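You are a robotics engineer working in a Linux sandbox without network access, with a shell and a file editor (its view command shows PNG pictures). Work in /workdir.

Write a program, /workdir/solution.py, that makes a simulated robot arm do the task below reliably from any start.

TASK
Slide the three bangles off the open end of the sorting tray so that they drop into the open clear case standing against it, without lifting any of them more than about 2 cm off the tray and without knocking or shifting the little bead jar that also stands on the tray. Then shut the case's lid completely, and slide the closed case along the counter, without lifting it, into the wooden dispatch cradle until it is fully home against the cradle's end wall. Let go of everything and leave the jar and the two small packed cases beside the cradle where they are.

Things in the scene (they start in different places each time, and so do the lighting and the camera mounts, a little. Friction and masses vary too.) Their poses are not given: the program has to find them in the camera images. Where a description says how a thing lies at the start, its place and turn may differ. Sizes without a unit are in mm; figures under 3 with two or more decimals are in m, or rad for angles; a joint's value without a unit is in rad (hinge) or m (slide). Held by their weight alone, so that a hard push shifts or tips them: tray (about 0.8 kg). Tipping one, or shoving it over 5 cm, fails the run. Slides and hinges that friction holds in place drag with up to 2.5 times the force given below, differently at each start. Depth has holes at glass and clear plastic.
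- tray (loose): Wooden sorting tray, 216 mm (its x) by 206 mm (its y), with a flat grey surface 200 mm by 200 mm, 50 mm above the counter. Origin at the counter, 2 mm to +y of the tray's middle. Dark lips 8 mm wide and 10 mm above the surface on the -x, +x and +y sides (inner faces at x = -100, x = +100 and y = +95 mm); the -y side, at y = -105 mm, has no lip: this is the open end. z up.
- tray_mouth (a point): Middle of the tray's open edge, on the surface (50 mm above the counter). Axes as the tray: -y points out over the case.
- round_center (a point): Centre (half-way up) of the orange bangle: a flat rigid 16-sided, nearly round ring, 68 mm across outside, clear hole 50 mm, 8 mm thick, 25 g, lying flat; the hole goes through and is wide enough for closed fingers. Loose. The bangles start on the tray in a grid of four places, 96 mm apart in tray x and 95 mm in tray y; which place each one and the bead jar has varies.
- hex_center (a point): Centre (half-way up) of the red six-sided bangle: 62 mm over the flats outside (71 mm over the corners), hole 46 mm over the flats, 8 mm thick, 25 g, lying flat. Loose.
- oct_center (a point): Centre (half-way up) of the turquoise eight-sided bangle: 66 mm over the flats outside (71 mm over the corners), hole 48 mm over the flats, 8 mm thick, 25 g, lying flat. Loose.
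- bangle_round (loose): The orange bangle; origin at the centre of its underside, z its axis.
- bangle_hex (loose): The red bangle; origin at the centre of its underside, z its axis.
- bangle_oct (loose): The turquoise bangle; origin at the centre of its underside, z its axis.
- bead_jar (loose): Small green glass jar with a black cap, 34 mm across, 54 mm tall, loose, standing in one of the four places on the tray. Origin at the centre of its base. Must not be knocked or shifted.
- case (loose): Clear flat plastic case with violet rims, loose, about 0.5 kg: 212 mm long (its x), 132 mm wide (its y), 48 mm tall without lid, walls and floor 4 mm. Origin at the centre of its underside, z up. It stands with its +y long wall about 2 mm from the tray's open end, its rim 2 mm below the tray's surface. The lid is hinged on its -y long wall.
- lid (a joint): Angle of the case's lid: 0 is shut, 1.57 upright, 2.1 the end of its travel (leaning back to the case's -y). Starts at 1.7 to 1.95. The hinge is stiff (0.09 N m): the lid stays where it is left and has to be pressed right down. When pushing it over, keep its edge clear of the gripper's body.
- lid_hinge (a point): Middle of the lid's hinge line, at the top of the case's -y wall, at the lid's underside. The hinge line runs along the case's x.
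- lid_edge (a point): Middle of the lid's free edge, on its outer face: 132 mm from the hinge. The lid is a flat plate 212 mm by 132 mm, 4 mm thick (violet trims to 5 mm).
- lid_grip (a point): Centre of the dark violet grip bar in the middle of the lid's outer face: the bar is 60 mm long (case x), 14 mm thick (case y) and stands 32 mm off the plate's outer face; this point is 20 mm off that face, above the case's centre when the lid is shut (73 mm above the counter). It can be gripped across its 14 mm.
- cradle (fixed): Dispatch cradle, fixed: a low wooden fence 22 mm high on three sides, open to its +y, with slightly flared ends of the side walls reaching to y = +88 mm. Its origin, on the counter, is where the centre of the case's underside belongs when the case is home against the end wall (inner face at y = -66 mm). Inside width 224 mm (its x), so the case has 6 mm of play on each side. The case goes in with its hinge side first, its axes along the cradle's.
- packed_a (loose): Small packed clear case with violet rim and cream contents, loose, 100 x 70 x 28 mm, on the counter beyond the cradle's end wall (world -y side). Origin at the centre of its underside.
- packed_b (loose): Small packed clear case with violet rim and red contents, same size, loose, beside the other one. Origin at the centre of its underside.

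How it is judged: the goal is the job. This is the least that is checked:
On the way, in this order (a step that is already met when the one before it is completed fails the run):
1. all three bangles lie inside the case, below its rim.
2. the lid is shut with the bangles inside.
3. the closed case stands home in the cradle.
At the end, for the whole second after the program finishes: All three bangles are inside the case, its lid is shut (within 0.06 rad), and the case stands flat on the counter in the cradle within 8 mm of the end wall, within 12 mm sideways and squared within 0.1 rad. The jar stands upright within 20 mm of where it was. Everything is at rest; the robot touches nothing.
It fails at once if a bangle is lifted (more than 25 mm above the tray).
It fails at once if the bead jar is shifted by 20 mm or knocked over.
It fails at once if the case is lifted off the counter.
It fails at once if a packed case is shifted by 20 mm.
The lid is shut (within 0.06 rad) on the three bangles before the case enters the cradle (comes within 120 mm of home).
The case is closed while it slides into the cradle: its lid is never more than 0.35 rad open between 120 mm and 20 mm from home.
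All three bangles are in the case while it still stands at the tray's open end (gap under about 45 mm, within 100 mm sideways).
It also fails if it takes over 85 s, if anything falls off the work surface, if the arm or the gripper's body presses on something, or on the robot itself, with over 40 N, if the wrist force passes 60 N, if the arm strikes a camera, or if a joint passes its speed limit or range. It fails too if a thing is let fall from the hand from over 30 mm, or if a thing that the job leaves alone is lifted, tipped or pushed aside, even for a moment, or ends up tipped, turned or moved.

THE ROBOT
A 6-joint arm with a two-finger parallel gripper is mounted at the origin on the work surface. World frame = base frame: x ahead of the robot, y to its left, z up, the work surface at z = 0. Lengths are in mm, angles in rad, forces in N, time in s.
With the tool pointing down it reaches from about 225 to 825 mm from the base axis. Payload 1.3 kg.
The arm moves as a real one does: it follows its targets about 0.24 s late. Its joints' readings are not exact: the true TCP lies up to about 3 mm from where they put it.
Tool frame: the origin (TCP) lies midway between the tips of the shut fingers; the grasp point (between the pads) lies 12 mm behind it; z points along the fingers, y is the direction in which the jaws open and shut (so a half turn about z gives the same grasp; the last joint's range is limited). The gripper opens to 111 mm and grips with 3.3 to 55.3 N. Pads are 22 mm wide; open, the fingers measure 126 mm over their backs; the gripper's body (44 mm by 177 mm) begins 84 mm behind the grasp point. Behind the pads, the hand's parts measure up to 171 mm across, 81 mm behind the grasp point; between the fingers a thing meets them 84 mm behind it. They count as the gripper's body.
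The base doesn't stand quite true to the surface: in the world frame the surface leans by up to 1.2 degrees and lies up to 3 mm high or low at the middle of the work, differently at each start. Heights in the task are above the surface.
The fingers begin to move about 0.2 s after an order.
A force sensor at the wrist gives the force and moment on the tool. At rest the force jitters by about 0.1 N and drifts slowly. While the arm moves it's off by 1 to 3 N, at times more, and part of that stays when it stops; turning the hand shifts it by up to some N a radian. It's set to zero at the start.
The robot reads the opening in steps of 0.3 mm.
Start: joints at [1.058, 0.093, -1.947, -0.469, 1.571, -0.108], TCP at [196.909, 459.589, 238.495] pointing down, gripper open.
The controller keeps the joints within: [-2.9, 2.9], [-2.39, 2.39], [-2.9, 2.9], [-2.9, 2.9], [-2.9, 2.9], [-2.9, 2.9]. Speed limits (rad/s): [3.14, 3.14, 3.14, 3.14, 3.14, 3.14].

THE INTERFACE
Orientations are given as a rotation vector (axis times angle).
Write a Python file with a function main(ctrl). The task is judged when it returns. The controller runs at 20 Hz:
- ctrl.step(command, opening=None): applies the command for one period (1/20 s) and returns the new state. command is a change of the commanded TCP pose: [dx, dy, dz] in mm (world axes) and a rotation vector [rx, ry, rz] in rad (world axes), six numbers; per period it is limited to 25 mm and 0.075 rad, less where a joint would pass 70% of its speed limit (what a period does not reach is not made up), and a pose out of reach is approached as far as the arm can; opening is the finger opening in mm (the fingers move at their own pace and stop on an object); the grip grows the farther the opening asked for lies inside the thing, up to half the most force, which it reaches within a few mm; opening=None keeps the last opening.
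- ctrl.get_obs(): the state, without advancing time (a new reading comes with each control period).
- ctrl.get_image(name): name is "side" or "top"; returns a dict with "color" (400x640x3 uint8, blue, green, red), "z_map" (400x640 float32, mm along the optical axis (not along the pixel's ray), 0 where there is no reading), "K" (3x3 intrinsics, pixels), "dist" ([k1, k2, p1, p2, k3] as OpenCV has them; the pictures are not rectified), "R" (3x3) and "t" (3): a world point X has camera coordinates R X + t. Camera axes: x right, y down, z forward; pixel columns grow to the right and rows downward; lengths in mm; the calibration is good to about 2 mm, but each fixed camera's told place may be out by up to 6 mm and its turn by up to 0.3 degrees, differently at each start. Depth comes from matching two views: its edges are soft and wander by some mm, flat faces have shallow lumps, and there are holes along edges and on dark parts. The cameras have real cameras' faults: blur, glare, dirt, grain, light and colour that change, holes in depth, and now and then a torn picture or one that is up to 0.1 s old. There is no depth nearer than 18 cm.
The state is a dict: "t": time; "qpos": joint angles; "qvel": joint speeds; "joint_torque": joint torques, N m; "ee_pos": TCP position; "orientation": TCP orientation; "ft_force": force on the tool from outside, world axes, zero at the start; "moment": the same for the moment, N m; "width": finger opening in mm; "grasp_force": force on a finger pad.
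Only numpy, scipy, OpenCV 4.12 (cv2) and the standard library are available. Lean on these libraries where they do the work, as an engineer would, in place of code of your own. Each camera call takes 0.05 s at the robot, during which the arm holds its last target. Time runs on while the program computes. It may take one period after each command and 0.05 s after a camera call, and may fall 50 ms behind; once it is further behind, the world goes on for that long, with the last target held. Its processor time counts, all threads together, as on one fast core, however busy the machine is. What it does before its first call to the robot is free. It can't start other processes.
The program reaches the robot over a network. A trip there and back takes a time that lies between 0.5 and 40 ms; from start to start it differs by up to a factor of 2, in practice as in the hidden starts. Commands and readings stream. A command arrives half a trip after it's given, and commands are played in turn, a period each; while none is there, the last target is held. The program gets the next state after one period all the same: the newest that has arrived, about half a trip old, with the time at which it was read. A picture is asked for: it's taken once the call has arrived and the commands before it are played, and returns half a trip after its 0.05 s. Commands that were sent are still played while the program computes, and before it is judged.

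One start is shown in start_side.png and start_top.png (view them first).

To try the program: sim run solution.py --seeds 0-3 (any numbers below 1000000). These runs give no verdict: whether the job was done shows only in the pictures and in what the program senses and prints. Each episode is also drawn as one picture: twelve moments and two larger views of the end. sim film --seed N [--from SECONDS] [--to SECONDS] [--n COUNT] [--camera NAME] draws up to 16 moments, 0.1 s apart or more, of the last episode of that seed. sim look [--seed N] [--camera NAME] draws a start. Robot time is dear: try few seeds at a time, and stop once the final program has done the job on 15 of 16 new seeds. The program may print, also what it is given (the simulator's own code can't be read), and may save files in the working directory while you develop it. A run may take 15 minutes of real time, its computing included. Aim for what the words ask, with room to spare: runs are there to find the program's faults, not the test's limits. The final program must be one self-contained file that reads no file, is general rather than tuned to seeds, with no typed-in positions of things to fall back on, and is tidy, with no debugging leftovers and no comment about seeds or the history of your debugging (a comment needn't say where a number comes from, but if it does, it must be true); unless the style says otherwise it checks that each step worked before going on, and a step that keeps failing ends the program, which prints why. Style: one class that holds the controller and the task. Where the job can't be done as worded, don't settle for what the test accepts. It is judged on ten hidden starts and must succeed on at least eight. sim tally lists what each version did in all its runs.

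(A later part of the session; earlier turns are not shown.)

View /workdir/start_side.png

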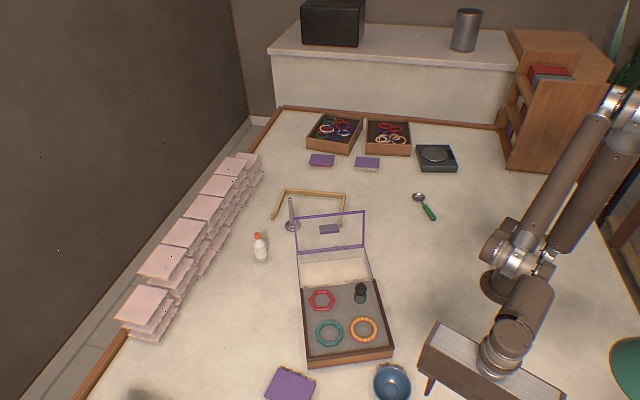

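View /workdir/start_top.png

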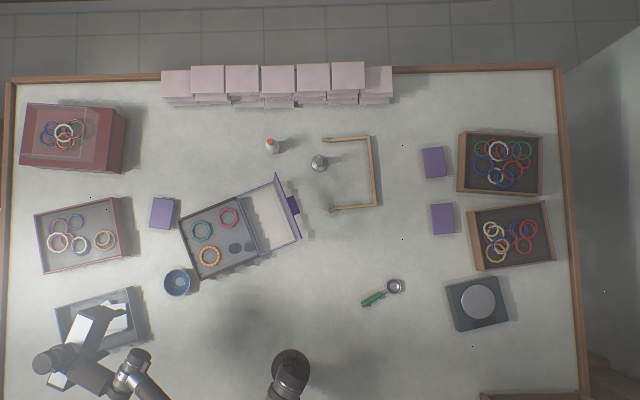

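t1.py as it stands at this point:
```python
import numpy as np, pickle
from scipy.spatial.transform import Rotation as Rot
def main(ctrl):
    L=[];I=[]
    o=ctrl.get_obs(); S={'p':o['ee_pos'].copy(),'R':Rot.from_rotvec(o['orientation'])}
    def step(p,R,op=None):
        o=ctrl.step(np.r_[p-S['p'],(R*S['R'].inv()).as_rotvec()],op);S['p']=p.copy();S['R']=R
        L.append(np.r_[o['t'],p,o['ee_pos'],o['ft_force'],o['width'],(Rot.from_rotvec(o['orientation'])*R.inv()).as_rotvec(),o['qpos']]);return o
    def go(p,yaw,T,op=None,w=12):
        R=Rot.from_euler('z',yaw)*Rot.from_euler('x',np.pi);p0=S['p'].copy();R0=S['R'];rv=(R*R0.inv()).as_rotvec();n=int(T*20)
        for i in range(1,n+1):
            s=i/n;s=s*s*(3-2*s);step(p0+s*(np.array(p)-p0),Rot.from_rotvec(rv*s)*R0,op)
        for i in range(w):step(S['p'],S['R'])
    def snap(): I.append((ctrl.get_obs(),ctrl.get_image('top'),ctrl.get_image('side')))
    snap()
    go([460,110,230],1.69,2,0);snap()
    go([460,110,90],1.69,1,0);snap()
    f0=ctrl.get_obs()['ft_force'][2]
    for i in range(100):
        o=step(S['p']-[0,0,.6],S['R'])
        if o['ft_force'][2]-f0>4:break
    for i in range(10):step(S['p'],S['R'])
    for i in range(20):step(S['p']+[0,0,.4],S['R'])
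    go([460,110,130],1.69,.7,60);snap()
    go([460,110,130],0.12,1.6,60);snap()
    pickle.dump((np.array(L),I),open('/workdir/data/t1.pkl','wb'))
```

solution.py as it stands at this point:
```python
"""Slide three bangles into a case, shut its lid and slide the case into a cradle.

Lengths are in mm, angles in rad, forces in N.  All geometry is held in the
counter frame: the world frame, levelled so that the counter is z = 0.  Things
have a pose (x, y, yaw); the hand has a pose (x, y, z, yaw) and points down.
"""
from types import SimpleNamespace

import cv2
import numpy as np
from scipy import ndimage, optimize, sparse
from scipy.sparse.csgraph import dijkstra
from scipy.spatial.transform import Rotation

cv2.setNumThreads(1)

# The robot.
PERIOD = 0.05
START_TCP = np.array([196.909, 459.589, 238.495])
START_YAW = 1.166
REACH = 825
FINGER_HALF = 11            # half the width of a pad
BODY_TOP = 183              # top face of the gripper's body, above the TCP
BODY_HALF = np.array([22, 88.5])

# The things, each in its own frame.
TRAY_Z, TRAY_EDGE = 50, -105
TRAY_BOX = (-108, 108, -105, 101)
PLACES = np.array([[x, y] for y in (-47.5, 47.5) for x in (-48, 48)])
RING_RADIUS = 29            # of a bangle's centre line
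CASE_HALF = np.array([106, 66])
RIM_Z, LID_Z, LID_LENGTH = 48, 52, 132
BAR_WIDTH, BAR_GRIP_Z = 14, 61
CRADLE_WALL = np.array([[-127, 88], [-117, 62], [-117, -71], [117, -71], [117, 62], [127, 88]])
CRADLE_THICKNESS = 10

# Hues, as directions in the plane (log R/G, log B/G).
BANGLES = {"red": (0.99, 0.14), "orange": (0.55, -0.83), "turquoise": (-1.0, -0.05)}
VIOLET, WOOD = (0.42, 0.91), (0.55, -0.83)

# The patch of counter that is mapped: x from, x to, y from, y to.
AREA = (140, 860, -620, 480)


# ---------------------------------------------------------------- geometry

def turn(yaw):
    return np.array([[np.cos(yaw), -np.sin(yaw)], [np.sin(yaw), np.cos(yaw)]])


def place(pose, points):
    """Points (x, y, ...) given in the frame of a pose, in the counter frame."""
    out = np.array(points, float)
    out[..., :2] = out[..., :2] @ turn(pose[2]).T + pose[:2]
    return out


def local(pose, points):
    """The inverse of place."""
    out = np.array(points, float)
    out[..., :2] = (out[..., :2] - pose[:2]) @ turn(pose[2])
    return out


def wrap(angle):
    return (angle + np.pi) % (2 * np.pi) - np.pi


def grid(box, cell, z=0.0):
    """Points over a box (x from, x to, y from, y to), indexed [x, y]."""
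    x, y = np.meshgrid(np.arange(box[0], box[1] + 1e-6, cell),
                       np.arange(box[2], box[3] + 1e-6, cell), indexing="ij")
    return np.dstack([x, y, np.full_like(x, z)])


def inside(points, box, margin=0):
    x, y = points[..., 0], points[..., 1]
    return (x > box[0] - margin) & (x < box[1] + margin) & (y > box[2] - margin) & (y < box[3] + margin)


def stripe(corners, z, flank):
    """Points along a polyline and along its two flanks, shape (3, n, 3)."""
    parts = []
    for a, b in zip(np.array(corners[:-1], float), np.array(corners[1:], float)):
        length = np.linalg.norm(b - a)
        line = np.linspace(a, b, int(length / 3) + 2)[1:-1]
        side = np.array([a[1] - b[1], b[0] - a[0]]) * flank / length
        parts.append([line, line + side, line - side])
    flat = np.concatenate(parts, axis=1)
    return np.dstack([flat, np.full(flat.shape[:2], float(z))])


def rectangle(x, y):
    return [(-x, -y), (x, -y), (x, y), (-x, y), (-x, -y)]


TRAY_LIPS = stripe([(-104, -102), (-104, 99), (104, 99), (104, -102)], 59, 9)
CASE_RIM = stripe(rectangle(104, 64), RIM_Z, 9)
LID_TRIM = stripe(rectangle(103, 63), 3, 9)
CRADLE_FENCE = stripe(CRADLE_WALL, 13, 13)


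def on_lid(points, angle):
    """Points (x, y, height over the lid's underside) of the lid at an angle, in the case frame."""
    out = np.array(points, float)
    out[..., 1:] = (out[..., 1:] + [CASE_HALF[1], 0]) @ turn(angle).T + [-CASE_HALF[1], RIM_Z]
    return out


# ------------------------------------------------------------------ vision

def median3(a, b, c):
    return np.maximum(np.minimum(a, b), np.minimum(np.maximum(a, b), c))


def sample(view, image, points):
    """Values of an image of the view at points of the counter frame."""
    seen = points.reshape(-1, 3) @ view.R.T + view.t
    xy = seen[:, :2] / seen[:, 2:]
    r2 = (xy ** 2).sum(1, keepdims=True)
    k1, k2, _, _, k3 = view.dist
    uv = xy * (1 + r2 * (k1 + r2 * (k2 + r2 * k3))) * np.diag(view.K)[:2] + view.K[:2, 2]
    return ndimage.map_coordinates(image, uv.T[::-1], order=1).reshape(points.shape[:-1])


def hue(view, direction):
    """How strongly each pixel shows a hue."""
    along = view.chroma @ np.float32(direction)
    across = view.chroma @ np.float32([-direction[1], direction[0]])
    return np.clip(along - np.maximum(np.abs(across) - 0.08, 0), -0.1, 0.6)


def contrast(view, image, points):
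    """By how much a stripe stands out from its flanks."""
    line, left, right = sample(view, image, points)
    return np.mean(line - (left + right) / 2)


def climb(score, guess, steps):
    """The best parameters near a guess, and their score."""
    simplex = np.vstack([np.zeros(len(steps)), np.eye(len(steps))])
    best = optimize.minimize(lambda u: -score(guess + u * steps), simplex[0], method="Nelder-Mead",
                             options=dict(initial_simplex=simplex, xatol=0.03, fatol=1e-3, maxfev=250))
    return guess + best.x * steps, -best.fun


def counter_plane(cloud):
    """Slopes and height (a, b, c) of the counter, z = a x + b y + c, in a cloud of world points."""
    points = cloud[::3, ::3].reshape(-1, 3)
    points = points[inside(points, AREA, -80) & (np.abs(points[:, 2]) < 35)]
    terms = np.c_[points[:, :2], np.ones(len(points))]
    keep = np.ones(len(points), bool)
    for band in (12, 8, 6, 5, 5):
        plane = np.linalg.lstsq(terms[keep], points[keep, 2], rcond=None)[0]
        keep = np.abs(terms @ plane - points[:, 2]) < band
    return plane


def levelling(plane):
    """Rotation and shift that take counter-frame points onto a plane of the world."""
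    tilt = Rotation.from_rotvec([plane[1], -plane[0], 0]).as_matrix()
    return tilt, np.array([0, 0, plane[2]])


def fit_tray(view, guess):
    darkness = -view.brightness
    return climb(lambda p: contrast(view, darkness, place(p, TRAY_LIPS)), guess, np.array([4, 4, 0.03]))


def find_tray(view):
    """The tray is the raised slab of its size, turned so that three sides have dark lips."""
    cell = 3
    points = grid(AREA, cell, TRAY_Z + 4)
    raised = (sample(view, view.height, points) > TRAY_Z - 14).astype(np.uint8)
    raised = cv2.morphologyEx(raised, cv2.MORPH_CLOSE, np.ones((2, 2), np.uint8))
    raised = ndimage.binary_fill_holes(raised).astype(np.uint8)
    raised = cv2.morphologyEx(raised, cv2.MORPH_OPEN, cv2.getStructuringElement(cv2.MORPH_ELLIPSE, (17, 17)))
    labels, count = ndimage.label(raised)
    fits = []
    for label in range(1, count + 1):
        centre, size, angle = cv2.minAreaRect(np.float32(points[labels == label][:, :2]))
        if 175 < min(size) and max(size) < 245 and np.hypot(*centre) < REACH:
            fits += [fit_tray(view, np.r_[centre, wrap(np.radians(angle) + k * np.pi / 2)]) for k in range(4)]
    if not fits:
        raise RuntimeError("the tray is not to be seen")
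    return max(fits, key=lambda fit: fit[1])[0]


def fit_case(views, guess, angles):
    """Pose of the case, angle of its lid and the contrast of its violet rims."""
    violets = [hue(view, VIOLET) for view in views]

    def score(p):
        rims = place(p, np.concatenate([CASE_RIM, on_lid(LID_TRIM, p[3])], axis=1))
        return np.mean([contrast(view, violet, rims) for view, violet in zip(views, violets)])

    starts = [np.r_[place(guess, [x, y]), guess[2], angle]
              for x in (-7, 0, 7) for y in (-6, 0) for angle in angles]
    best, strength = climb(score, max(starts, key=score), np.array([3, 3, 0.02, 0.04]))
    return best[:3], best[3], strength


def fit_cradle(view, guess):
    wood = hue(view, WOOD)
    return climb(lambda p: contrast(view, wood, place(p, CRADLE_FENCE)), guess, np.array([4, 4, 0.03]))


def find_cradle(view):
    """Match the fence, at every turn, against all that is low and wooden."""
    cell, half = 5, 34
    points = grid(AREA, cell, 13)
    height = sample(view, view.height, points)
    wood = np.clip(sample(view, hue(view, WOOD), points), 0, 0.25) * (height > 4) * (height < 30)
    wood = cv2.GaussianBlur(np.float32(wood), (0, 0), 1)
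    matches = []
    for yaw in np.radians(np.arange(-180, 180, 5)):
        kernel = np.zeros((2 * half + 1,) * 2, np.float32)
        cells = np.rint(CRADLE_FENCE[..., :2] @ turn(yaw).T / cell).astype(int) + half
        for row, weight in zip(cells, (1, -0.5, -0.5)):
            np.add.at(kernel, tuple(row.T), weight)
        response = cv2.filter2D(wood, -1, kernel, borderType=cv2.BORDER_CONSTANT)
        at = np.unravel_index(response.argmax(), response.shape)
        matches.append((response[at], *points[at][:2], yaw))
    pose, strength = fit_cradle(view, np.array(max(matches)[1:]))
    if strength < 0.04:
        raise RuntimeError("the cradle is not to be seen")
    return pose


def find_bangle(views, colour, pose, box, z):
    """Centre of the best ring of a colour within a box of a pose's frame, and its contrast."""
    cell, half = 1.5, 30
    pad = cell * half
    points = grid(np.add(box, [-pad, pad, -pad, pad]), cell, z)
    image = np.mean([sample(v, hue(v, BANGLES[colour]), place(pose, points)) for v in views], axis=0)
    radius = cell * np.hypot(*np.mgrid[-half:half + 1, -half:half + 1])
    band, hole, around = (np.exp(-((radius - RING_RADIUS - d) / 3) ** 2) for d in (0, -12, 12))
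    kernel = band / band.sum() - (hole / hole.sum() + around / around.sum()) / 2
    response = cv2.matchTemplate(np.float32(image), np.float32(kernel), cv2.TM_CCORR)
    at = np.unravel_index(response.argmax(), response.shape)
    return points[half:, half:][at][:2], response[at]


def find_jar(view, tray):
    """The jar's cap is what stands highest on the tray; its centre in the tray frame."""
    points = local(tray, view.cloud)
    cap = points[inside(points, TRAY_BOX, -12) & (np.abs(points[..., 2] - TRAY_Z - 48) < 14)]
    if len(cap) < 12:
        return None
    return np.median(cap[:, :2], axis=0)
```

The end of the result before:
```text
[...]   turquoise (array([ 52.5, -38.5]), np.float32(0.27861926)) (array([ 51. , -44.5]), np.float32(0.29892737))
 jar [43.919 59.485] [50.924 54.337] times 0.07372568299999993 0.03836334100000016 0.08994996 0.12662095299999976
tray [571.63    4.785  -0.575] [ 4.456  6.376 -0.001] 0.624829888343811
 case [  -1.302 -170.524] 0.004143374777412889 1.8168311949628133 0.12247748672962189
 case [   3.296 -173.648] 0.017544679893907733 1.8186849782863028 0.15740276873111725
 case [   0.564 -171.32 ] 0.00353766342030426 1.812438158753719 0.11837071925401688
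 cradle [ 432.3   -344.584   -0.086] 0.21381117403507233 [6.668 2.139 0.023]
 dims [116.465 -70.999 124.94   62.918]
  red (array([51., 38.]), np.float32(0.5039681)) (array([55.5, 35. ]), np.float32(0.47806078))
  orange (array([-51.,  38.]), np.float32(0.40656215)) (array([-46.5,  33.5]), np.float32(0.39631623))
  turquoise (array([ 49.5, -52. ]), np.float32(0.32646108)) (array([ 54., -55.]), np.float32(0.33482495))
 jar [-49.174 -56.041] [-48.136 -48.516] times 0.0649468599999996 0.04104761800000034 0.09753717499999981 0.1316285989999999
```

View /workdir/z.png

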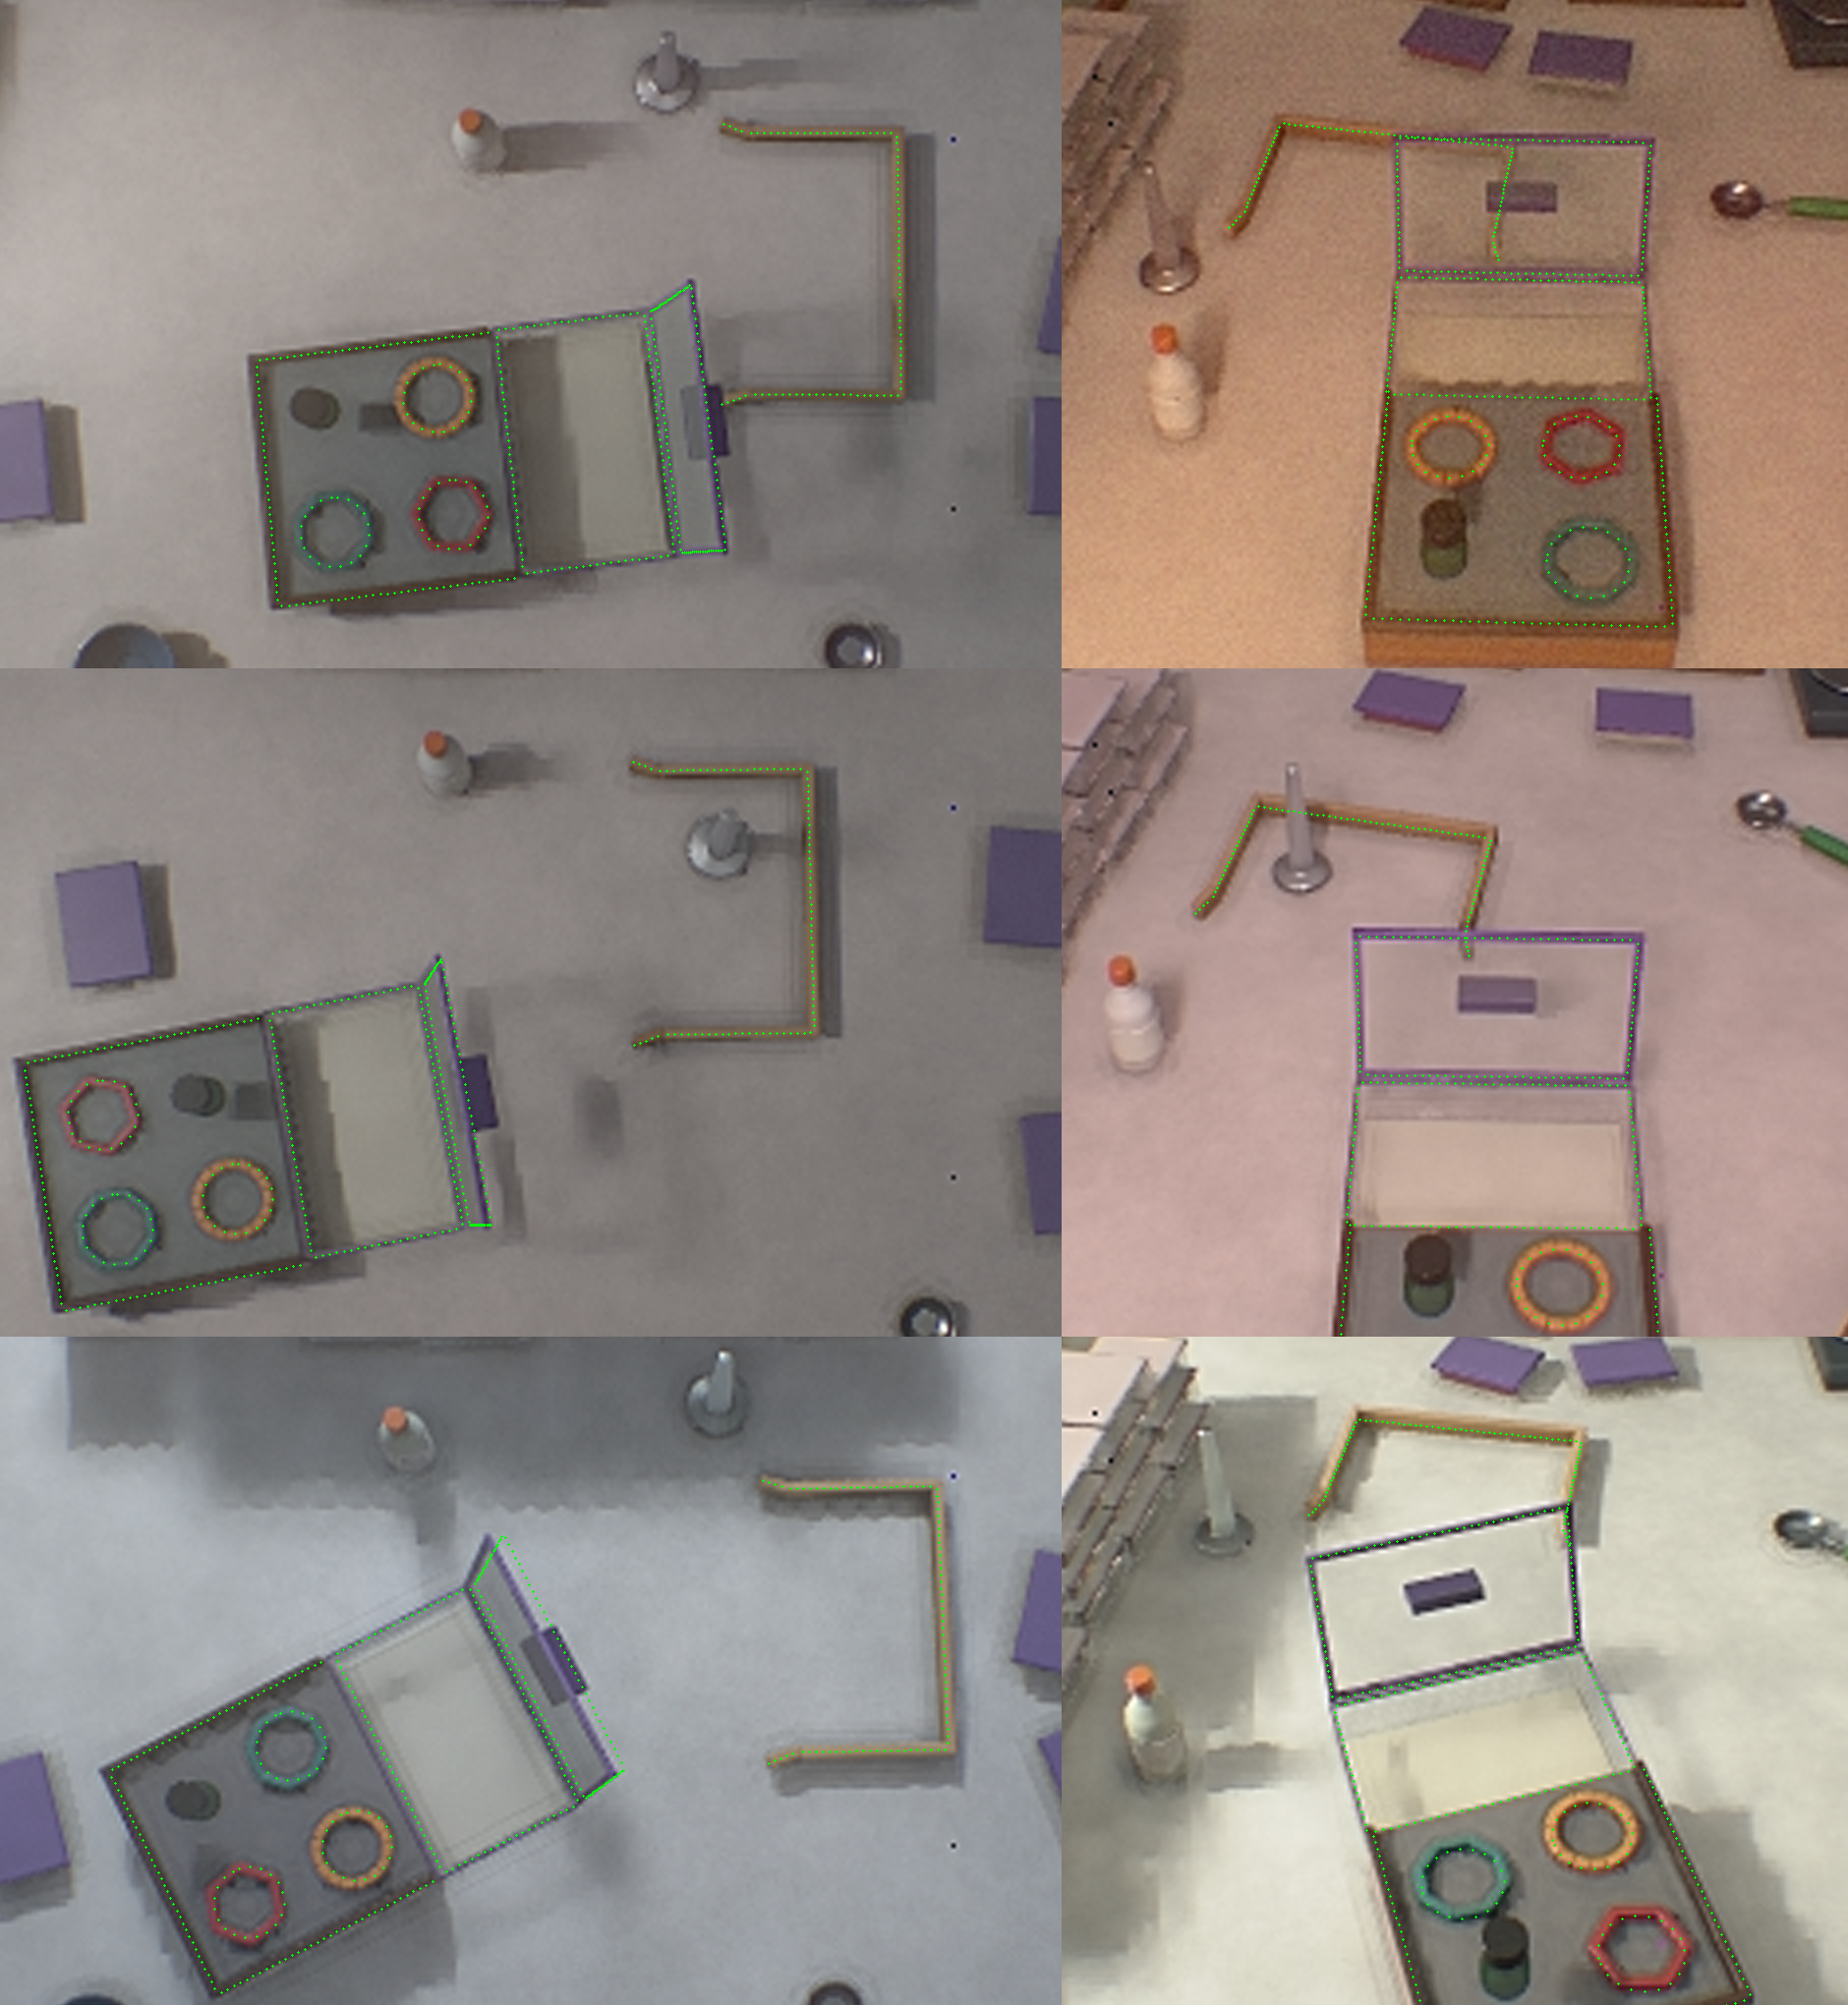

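```bash
cd /workdir; python3 - <<'E'
s=open('solution.py').read()
s=s.replace('''    """The tray is the raised slab of its size, turned so that three sides have dark lips."""''','''    """The tray is the raised slab of its size that has the case at its open end."""''')
s=s.replace('''            fits += [fit_tray(view, np.r_[centre, wrap(np.radians(angle) + k * np.pi / 2)]) for k in range(4)]
    if not fits:
        raise RuntimeError("the tray is not to be seen")
    return max(fits, key=lambda fit: fit[1])[0]
''','''            for k in range(4):
                slab = np.r_[centre, wrap(np.radians(angle) + k * np.pi / 2)]
                fits.append((fit_case([view], case_at(slab), OPEN_ANGLES)[2], slab))
    if not fits:
        raise RuntimeError("the tray is not to be seen")
    return fit_tray(view, max(fits, key=lambda fit: fit[0])[1])[0]


def case_at(tray):
    """Pose of a case that stands against the tray's open end."""
    return np.r_[place(tray, [0, TRAY_EDGE - CASE_HALF[1]]), tray[2]]
''')
s=s.replace("for x in (-7, 0, 7) for y in (-6, 0) for angle","for x in (-6, 0, 6) for y in (-5, 0, 5) for angle")
s=s.replace("stripe(rectangle(103, 63), 3, 9)","stripe(rectangle(104, 64), 3, 9)")
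s=s.replace("[[-127, 88], [-117, 62], [-117, -71], [117, -71], [117, 62], [127, 88]]","[[-125, 88], [-117, 62], [-117, -71], [117, -71], [117, 62], [125, 88]]")
s=s.replace("BAR_WIDTH,","OPEN_ANGLES = np.arange(1.65, 2.1, 0.06)\nBAR_WIDTH,",1)
s=s.replace("PLACES = np.array([[x, y] for y in (-47.5, 47.5) for x in (-48, 48)])\n","BANGLE_BOX = (-72, 72, -100, 70)    # where a bangle's centre can lie on the tray\n")
s+='''

def find_hand(view, hand):
    """Where the camera sees the middle of the gripper body's top, less where the arm has it."""
    pose = hand[[0, 1, 3]]
    points = local(pose, view.cloud) - [0, 0, hand[2] + BODY_TOP]
    face = points[(np.abs(points[..., :2]) < BODY_HALF + 20).all(-1) & (np.abs(points[..., 2]) < 14)]
    face = face[np.abs(face[:, 1]) > 45]
    if len(face) < 80:
        return None
    face = face[np.abs(face[:, 2] - np.median(face[:, 2])) < 5]
    ends = [face[face[:, 1] * sign > 0] for sign in (-1, 1)]
    if min(map(len, ends)) < 30:
        return None
    across = np.mean([np.percentile(end[:, 0], [5, 95]) for end in ends])
    along = np.array([np.percentile(ends[0][:, 1], 5), np.percentile(ends[1][:, 1], 95)])
    if abs(np.ptp(along) + 4 - 2 * BODY_HALF[1]) > 12:
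        return None
    return turn(pose[2]) @ [across, along.mean()]


def find_clutter(view, tray, case, cradle):
    """Points (x, y) of all that stands on the counter besides tray, case and cradle."""
    arm = ndimage.maximum_filter(view.height > 190, 15)
    raised = ndimage.binary_opening(cv2.GaussianBlur(view.height, (0, 0), 1) > 7, np.ones((3, 3)))
    solid = view.cloud[raised & ~arm & (view.height > 0)][:, :2]
    fence = np.linalg.norm(local(cradle, solid)[:, None] - CRADLE_FENCE[0, ::2, :2], axis=2).min(1) < 18
    # Clear plastic gives no depth, so packed cases are found by their violet tops.
    violet = ndimage.binary_opening(hue(view, VIOLET) > 0.1, np.ones((6, 6))) & ~arm
    points = grid(AREA, 3, 28)
    packed = points[sample(view, np.float32(violet), points) > 0.5][:, :2]
    clutter = np.vstack([solid[~fence], packed])
    own = inside(local(tray, clutter), TRAY_BOX, 16) | inside(local(case, clutter), CASE_BOX, 14)
    return clutter[~own]


# ---------------------------------------------------------------- planning

def clearances(blocked, cell, yaws):
    """Gap between the case and the blocked cells at each (x, y, yaw); negative if they overlap."""
    reach = np.ceil(np.hypot(*CASE_HALF) / cell) * cell
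    offsets = grid((-reach, reach, -reach, reach), cell)[..., :2]
    gaps = []
    for yaw in yaws:
        outline = np.float32(inside(offsets @ turn(yaw), CASE_BOX, 0.01))
        hit = np.uint8(cv2.filter2D(np.float32(blocked), -1, outline, borderType=cv2.BORDER_CONSTANT) > 0.5)
        gaps.append(cv2.distanceTransform(1 - hit, cv2.DIST_L2, 5) - cv2.distanceTransform(hit, cv2.DIST_L2, 5))
    return cell * np.dstack(gaps)


def plan_slide(tray, case, cradle, clutter):
    """Poses of the case along a roomy way to just short of home, or None if there is no way."""
    cell, yaw_step, border = 2, np.radians(2), 45
    start = np.r_[local(cradle, case[:2]), wrap(case[2] - cradle[2])]
    goal = np.array([0, SHORT_OF_HOME, 0])
    step = np.array([2 * cell, 2 * cell, yaw_step])
    low = np.floor(np.minimum(start, goal) / step) - [15, 0, 8]
    high = np.ceil(np.maximum(start, goal) / step) + [15, 15, 8]
    span = np.c_[low[:2] - border, high[:2] + border].ravel() * 2 * cell

    points = grid(span, cell)[..., :2]
    blocked = np.zeros(points.shape[:2], np.uint8)
    for centre in np.rint((local(cradle, clutter) - span[::2]) / cell).astype(int):
        cv2.circle(blocked, centre[::-1].tolist(), CLUTTER_MARGIN // cell, 1, -1)
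    blocked |= inside(local(tray, place(cradle, points)), TRAY_BOX)
    blocked[inside(local(start, points), CASE_BOX, 3)] = 0
    fence = np.rint((stripe(CRADLE_WALL, 0, CRADLE_THICKNESS / 2)[..., :2] - span[::2]) / cell).astype(int)
    blocked[fence[..., 0], fence[..., 1]] = 1
    gap = clearances(blocked, cell, np.arange(low[2], high[2] + 1) * yaw_step)
    gap = gap[::2, ::2][border:-border, border:-border]

    # A step costs its length, and much more where the gap is small.
    cost = 1 + (16 / (np.maximum(gap, 0) + 1)) ** 2 - 100 * np.minimum(gap, 0)
    index = np.arange(gap.size).reshape(gap.shape)
    edges = []
    for move in np.argwhere(np.ones((3, 3, 3)))[14:] - 1:
        here = tuple(slice(max(-m, 0), n - max(m, 0)) for m, n in zip(move, gap.shape))
        there = tuple(slice(max(m, 0), n - max(-m, 0)) for m, n in zip(move, gap.shape))
        free = (gap[here] > -5) & (gap[there] > -5)
        edges.append((np.linalg.norm(move) * (cost[here] + cost[there])[free], index[here][free], index[there][free]))
    weight, a, b = map(np.concatenate, zip(*edges))
    first, last = (index[tuple(np.rint(pose / step - low).astype(int))] for pose in (start, goal))
    graph = sparse.csr_matrix((weight, (a, b)), shape=(gap.size, gap.size))
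    total, towards = dijkstra(graph, directed=False, indices=last, return_predecessors=True)
    if not np.isfinite(total[first]):
        return None
    nodes = [first]
    while nodes[-1] != last:
        nodes.append(towards[nodes[-1]])
    if gap.ravel()[nodes[3:]].min() <= 0:
        return None
    path = (np.transpose(np.unravel_index(nodes, gap.shape)) + low) * step
    path = np.vstack([start, ndimage.gaussian_filter1d(path, 2, axis=0, mode="nearest")[2:], goal])
    return np.c_[place(cradle, path[:, :2]), path[:, 2] - start[2] + case[2]]


# -------------------------------------------------------------------- task

class BanglePacker:
    """Holds the controller and does the task."""

    def __init__(self, ctrl):
        self.ctrl = ctrl
        self.obs = ctrl.get_obs()
        self.sent_position = START_TCP
        self.sent_rotation = Rotation.from_euler("xz", [np.pi, START_YAW])
        self.tilt, self.origin = np.eye(3), np.zeros(3)     # counter frame to the arm's world
        self.targets = []           # the latest hand poses asked for
        self.trim = np.zeros(4)     # added to them, to take out tracking error
        self.cameras = {}
        self.tray = self.case = self.jar = self.lid = None
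        self.bangles = {}

    def run(self):
        self.survey()
        self.calibrate()
        self.fill_case()
        self.shut_lid()
        self.dispatch()

    # Cameras.

    def look(self, name):
        """A view from a camera in the counter frame: the median of three pictures."""
        frames = [self.ctrl.get_image(name) for _ in range(3)]
        K, dist, R, t = (np.asarray(frames[0][key], float) for key in ("K", "dist", "R", "t"))
        depth = median3(*(frame["z_map"] for frame in frames))
        colour = np.log(np.float32(median3(*(frame["color"] for frame in frames))) + 8)
        if name not in self.cameras:
            pixels = np.float32(np.dstack(np.indices(depth.shape)[::-1]))
            rays = cv2.undistortPoints(pixels.reshape(-1, 1, 2), K, dist).reshape(pixels.shape)
            rays = np.dstack([rays, np.ones_like(depth)])
            plane = counter_plane((rays * depth[..., None] - t) @ R)
            tilt, origin = levelling(plane)
            self.cameras[name] = SimpleNamespace(rays=rays, plane=plane, R=R @ tilt, t=t + R @ origin)
        camera = self.cameras[name]
        cloud = np.float32((camera.rays * np.where(depth > 0, depth, np.nan)[..., None] - camera.t) @ camera.R)
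        chroma = colour[..., [2, 0]] - colour[..., 1:2]
        counter = inside(cloud, AREA) & (np.abs(cloud[..., 2]) < 5)
        return SimpleNamespace(K=K, dist=dist, R=camera.R, t=camera.t, cloud=cloud,
                               height=np.nan_to_num(cloud[..., 2]), brightness=colour.mean(2),
                               chroma=chroma - np.median(chroma[counter][::9], axis=0))

    def survey(self):
        """Find the counter, the tray, the case and what lies on the tray."""
        top, side = views = [self.look("top"), self.look("side")]
        self.tilt, self.origin = levelling(np.mean([c.plane for c in self.cameras.values()], axis=0))
        self.tray = find_tray(top)
        # The side camera is brought into line with the top one by the bangles that both see.
        seen = np.array([[find_bangle([view], colour, self.tray, BANGLE_BOX, BANGLE_Z)[0]
                          for colour in BANGLES] for view in views])
        side.t += side.R[:, :2] @ turn(self.tray[2]) @ np.median(seen[1] - seen[0], axis=0)
        for colour in BANGLES:
            self.bangles[colour], strength = find_bangle(views, colour, self.tray, BANGLE_BOX, BANGLE_Z)
            if strength < 0.06:
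                raise RuntimeError(f"the {colour} bangle is not to be seen on the tray")
        self.jar = find_jar(top, self.tray)
        if self.jar is None:
            self.jar = find_jar(side, self.tray)
        if self.jar is None:
            raise RuntimeError("the bead jar is not to be seen on the tray")
        self.case, self.lid, strength = fit_case([top], case_at(self.tray), OPEN_ANGLES)
        if strength < 0.025:
            raise RuntimeError("the open case is not to be seen at the tray's end")

    # Motion.

    def hand(self):
        """The measured pose of the hand."""
        axis = self.tilt.T @ Rotation.from_rotvec(self.obs["orientation"]).apply([1, 0, 0])
        return np.r_[(self.obs["ee_pos"] - self.origin) @ self.tilt, np.arctan2(axis[1], axis[0])]

    def force(self):
        return np.asarray(self.obs["ft_force"]) @ self.tilt

    def tick(self, target, opening=None, servo=0):
        """Ask for a hand pose for one period; the axes flagged in servo have their error trimmed."""
        self.targets = (self.targets or [target] * LAG)[1 - LAG:] + [target]
        error = self.targets[0] - self.hand()
        error[3] = wrap(error[3])
        self.trim = np.clip(self.trim + 0.1 * np.where(servo, error, -self.trim), -TRIM_LIMIT, TRIM_LIMIT)
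        pose = target + self.trim
        position = self.tilt @ pose[:3] + self.origin
        rotation = Rotation.from_matrix(self.tilt) * Rotation.from_euler("xz", [np.pi, pose[3]])
        command = np.r_[position - self.sent_position, (rotation * self.sent_rotation.inv()).as_rotvec()]
        self.obs = self.ctrl.step(command, opening)
        self.sent_position, self.sent_rotation = position, rotation
        if np.linalg.norm(self.force()) > FORCE_LIMIT:
            raise RuntimeError("the hand has run into something")

    def hold(self, seconds, opening=None, servo=0):
        """Stay at the last target; returns the mean force of the last readings."""
        forces = []
        for _ in range(round(seconds / PERIOD)):
            self.tick(self.targets[-1], opening, servo)
            forces.append(self.force())
        return np.mean(forces[-3:], axis=0)

    def timed(self, poses, speed):
        """Targets, one a period, along the poses from the last target, with a soft start and stop."""
        poses = np.vstack([self.targets[-1], poses])
        lengths = np.linalg.norm(np.diff(poses, axis=0) * [1, 1, 1, max(speed / TURN_SPEED, 100)], axis=1)
        along = np.r_[0, np.cumsum(lengths + 1e-9)]
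        marks = np.linspace(0, along[-1], int(along[-1] / (speed * PERIOD)) + 2)
        ramp = 7 if speed > 120 else 3
        marks = np.pad(marks, ramp, mode="edge")
        targets = np.transpose([np.interp(marks, along, column) for column in poses.T])
        return ndimage.uniform_filter1d(targets, ramp, axis=0, mode="nearest")[ramp // 2 + 1:-(ramp // 2) - 1]

    def move(self, poses, speed=300, opening=None, servo=0, stop=None, settle=0.0):
        """Follow the poses.  Returns False if stop() ended the move early."""
        targets = list(self.timed(poses, speed))
        for target in targets + targets[-1:] * round(settle / PERIOD):
            self.tick(target, opening, servo)
            if stop is not None and stop():
                return False
        return True

    def press_down(self, lowest, force, speed=18):
        """Lower the hand until it is resisted; returns its height then, or None at the lowest height."""
        rest = self.hold(0.15, servo=LEVEL)
        target = self.targets[-1].copy()
        target[2] = lowest
        if self.move([target], speed, stop=lambda: self.force()[2] - rest[2] > force, settle=0.3):
            return None
        target[2] = self.hand()[2]
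        self.tick(target)
        return target[2]

    def rise(self, z, opening=None):
        target = self.targets[-1].copy()
        target[2] = z
        self.move([target], 220, opening)

    @staticmethod
    def over(pose, x, y, z, jaws=np.pi / 2):
        """A hand pose over a point of a thing; by default the jaws open along the thing's x."""
        return np.r_[place(pose, [x, y, z]), pose[2] + jaws]

    # The steps.

    def calibrate(self):
        """Tie the arm to the cameras: sideways by seeing the hand, in height by touching the tray."""
        self.targets = [np.r_[(START_TCP - self.origin) @ self.tilt, START_YAW]] * LAG
        # Across the forearm, both ends of the gripper's body show from above.
        show = np.r_[self.tray[:2], TRAVEL_Z, np.arctan2(self.tray[1], self.tray[0])]
        self.move([show + [0, 0, 90, 0], show], opening=0, settle=0.7)
        for _ in range(3):
            view = self.look("top")
            self.hold(PERIOD)
            offset = find_hand(view, self.hand())
            if offset is not None:
                break
        else:
            raise RuntimeError("the top camera does not see the hand")
        self.shift_frame(np.r_[-offset, 0])
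        self.move([self.over(self.tray, 0, 0, TRAVEL_Z), self.over(self.tray, 0, 0, TRAY_Z + 14)], settle=0.3)
        surface = self.press_down(TRAY_Z - 12, 2)
        if surface is None:
            raise RuntimeError("the tray's surface is not where it was seen")
        self.shift_frame([0, 0, surface - TRAY_Z])
        self.rise(TRAVEL_Z)

    def shift_frame(self, shift):
        """Move the counter frame in the arm's world, leaving the hand where it is."""
        self.origin = self.origin + self.tilt @ shift
        self.targets = [target - np.r_[shift, 0] for target in self.targets]

    def fill_case(self):
        """Front row first; a bangle behind the jar goes last, round it by the other column."""
        free = -np.sign(self.jar[0])
        jar_in_front = self.jar[1] < 0
        order = sorted(self.bangles, key=lambda c: (self.bangles[c][1] > 0, -free * self.bangles[c][0]))
        lanes = (62, 0, 35) if jar_in_front else (62, -62, 0)
        for colour, lane in zip(order, lanes):
            x, y = self.bangles[colour]
            if jar_in_front:
                column = free * max(lane, 35)
                route = [(column + free * 8, y - 5)] if x * free < 0 else []
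                route += [(column, self.jar[1] - 25), (free * lane, TRAY_EDGE - 15)]
            else:
                route = [(free * lane, TRAY_EDGE)]
            self.hook(x, y)
            self.drag(route + [(free * lane, TRAY_EDGE - 70)])
            self.rise(TRAVEL_Z)
        self.move([self.over(self.tray, 0, 20, TRAVEL_Z + 20)], settle=0.4)
        self.look("top"), self.look("side")

    def hook(self, x, y):
        """Put the shut fingers into the hole of the bangle at a point of the tray."""
        self.move([self.over(self.tray, x, y, TRAVEL_Z), self.over(self.tray, x, y, TRAY_Z + 20)], 250, settle=0.3)
        if self.press_down(DRAG_Z, 2, speed=30) is not None:
            raise RuntimeError("the fingers miss the bangle's hole")

    def drag(self, route):
        self.move([self.over(self.tray, x, y, DRAG_Z) for x, y in route], 80, servo=ALL_AXES, settle=0.2)

    def shut_lid(self):
        """Push the lid over from behind, along an arc about its hinge, and press it down."""
        radius = 108
        behind = on_lid([0, CASE_HALF[1], 5], self.lid)[1] - FINGER_HALF - 22
        high = RIM_Z + LID_LENGTH + 25
        front = self.targets[-1].copy()
        front[2] = high
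        self.move([front, self.over(self.case, 0, behind, high),
                   self.over(self.case, 0, behind, RIM_Z + radius - 6)], settle=0.2)
        arc = [on_lid([0, radius - CASE_HALF[1], 4], angle) for angle in np.linspace(np.pi / 2, 0.12, 25)]
        self.move([self.over(self.case, 0, y - FINGER_HALF, z) for _, y, z in arc], 70, settle=0.2)
        height = self.press_down(LID_Z - 6, 6)
        print("lid pressed at", height)
        self.rise(TRAVEL_Z)

    def observe_case(self, guess):
        """Move the hand out of the top camera's way and find the shut case."""
        self.move([self.over(self.tray, 0, 40, TRAVEL_Z + 10, jaws=0)], opening=45, settle=0.3)
        view = self.look("top")
        self.case, self.lid, strength = fit_case([view], guess, [0.0, 0.1, 0.3])
        print("case", self.case, self.lid, strength, self.case - guess)
        return view

    def dispatch(self):
        view = self.observe_case(self.case)
        cradle = find_cradle(view)
        path = plan_slide(self.tray, self.case, cradle, find_clutter(view, self.tray, self.case, cradle))
        if path is None:
            raise RuntimeError("something that is to be left alone blocks the case's way into the cradle")
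        self.grip_bar()
        self.slide(path, cradle)
        self.hold(0.6, opening=45)
        self.rise(TRAVEL_Z)
        self.observe_case(cradle)
        print("in cradle", local(cradle, self.case[:2]), self.case[2] - cradle[2])

    def grip_bar(self):
        self.move([self.over(self.case, 0, 0, z, jaws=0) for z in (TRAVEL_Z, BAR_GRIP_Z + 10)], 250, 45)
        self.move([self.over(self.case, 0, 0, BAR_GRIP_Z, jaws=0)], 40, servo=ALL_AXES, settle=0.5)
        self.rest = self.hold(0.15)
        self.hold(0.8, opening=0)
        if abs(self.obs["width"] - BAR_WIDTH) > 3:
            raise RuntimeError("the fingers miss the lid's grip bar")

    def slide(self, path, cradle):
        sink = 0.0
        for target in self.timed(np.insert(path, 2, BAR_GRIP_Z, axis=1), 50):
            sink = np.clip(sink + 0.05 * (4 - (self.force() - self.rest)[2]), -4, 4)
            self.tick(target - [0, 0, sink, 0], servo=LEVEL)
        self.hold(0.3, servo=LEVEL)
        outward = turn(cradle[2])[:, 1]
        end = self.targets[-1].copy()
        end[:2] = place(cradle, [0, -10])
        hit = not self.move([end], 15, stop=lambda: (self.force() - self.rest)[:2] @ outward > 13, settle=0.3)
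        print("hit", hit, local(cradle, self.hand()[:2]), sink)
        end[:2] = self.hand()[:2]
        self.tick(end)


def main(ctrl):
    try:
        BanglePacker(ctrl).run()
    except RuntimeError as reason:
        print(f"Stopped: {reason}.")
'''
s=s.replace("BODY_HALF = np.array([22, 88.5])\n","""BODY_HALF = np.array([22, 88.5])
LAG = 5                     # periods by which the arm follows its targets
TURN_SPEED = 1.3
FORCE_LIMIT = 35
TRIM_LIMIT = np.array([5, 5, 5, 0.04])
ALL_AXES, LEVEL = (1, 1, 1, 1), (1, 1, 0, 1)
""")
s=s.replace("CASE_HALF = np.array([106, 66])\n","BANGLE_Z = TRAY_Z + 5\nCASE_HALF = np.array([106, 66])\nCASE_BOX = (-106, 106, -66, 66)\n")
s=s.replace("CRADLE_THICKNESS = 10\n","""CRADLE_THICKNESS = 10

# The motions.
TRAVEL_Z = 125              # fingertips clear of the jar and of the shut lid's bar
DRAG_Z = TRAY_Z + 3
SHORT_OF_HOME = 12          # the rest of the way is gone by feel
CLUTTER_MARGIN = 8
""")
open('solution.py','w').write(s)
E
cat > wrap.txt <<'E'


_main = main
def main(ctrl):
    import pickle, time, sys
    L=[];I=[]
    class C:
        def get_obs(s): return ctrl.get_obs()
        def get_image(s,n):
            im=ctrl.get_image(n);I.append((len(L),n,im));return im
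        def step(s,c,o=None):
            ob=ctrl.step(c,o);p=P[0]
            f=sys._getframe(2);names=[]
            while f and f.f_code.co_name!='run': names.append(f.f_code.co_name);f=f.f_back
            old=p.obs;p.obs=ob
            L.append((ob['t'],p.targets[-1].copy(),p.hand(),p.trim.copy(),p.force(),ob['width'],ob['orientation'],'/'.join(names[::-1])));p.obs=old
            return ob
    P=[];cls=BanglePacker;init=cls.__init__
    def i2(s,c): P.append(s);init(s,c)
    cls.__init__=i2
    try: _main(C())
    finally:
        p=P[0];S={k:getattr(p,k) for k in('tray','case','jar','lid','bangles','tilt','origin')}
        name='%d_%d'%(p.tray[0],p.tray[1]) if p.tray is not None else 'none'
        print('log',name,'origin',p.origin.round(1),'jar',p.jar)
        pickle.dump((L,I,S),open(f'/workdir/data/run_{name}.pkl','wb'))
E
cat > off.py <<'E'
import pickle,glob,time,sys
from solution import *
np.set_printoptions(precision=2,suppress=True,linewidth=200)
class Fake:
    def __init__(s,D): s.D={k:list(v) for k,v in D.items() if k!='obs'}
    def get_obs(s): return None
    def get_image(s,n): return s.D[n].pop(0)
def drawplan(top,color,tray,case,cr,cl,path):
    pts=grid((200,850,-560,350),2,20)[::-1,::-1]
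    im=np.dstack([sample(top,color[...,k],pts) for k in range(3)]).copy()
    px=lambda P:np.int32(np.c_[(350-P[:,1])/2,(850-P[:,0])/2])
    for p in px(cl):cv2.circle(im,p.tolist(),0,(0,0,255))
    if path is not None:
        for p in list(path[::5])+[path[-1]]:cv2.polylines(im,[px(place(p,rectangle(106,66)))],True,(0,160,0))
    cv2.polylines(im,[px(place(cr,CRADLE_WALL))],False,(255,0,0));return im
if __name__=='__main__':
  ims=[]
  for f in sorted(glob.glob('data/cap*')):
    D=pickle.load(open(f,'rb'));t0=time.process_time()
    p=BanglePacker(Fake({'top':D['top']*2,'side':D['side']}));p.survey();t1=time.process_time()
    print(p.tray,local(p.tray,p.case[:2]),p.lid,p.jar,p.bangles)
    top=p.look('top');cr=find_cradle(top);t2=time.process_time();cl=find_clutter(top,p.tray,p.case,cr)
    cl2=cl[~inside(local(p.case,cl),(-125,125,-170,66))]
    path=plan_slide(p.tray,p.case,cr,cl2);print(path is not None and len(path),t1-t0,time.process_time()-t2)
    ims.append(drawplan(top,D['top'][0]['color'],p.tray,p.case,cr,cl,path))
  cv2.imwrite('z.png',cv2.resize(np.vstack([np.hstack(ims[:3]),np.hstack(ims[3:]+ims[:1])]),None,fx=1.4,fy=1.4))
  L,I=pickle.load(open('data/t1.pkl','rb'));o,a,b=I[-1]
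  p=BanglePacker(Fake({'top':[a]*3}));v=p.look('top');p.tilt,p.origin=levelling(p.cameras['top'].plane);p.obs=o;print(find_hand(v,p.hand()))
E
OMP_NUM_THREADS=1 python3 off.py
```

View /workdir/z.png

```text
[453.62 105.16   0.13] [   3.62 -169.49] 1.8246196865302706 [54.58 48.01] {'red': array([-45., -52.]), 'orange': array([ 54., -49.]), 'turquoise': array([-48. ,  48.5])}
False 0.339836771 0.38609311200000007
[438.67 269.52   0.19] [   5.45 -169.63] 1.7961240005845671 [ 48.53 -46.71] {'red': array([49.5, 44. ]), 'orange': array([-40.5, -53.5]), 'turquoise': array([-46.5,  47. ])}
False 0.287543989 0.30855487400000015
[439.63 196.47   0.46] [   2.55 -169.43] 1.8243469240136623 [45.12 40.31] {'red': array([-48.,  47.]), 'orange': array([-48. , -53.5]), 'turquoise': array([ 52.5, -40. ])}
87 0.2902081550000002 0.43091098799999994
[656.15  19.6   -0.2 ] [   6.23 -167.46] 2.0532659447720247 [-43.94 -64.76] {'red': array([ 45., -70.]), 'orange': array([48. , 27.5]), 'turquoise': array([-52.5,  33.5])}
False 0.2906992850000001 0.35652038500000005
[571.63   4.78  -0.58] [  -0.85 -170.73] 1.8128411516430725 [-49.17 -56.04] {'red': array([51., 38.]), 'orange': array([-51.,  38.]), 'turquoise': array([ 49.5, -52. ])}
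False 0.2873973399999996 0.32608753100000065
[-5.68  0.5 ]
```

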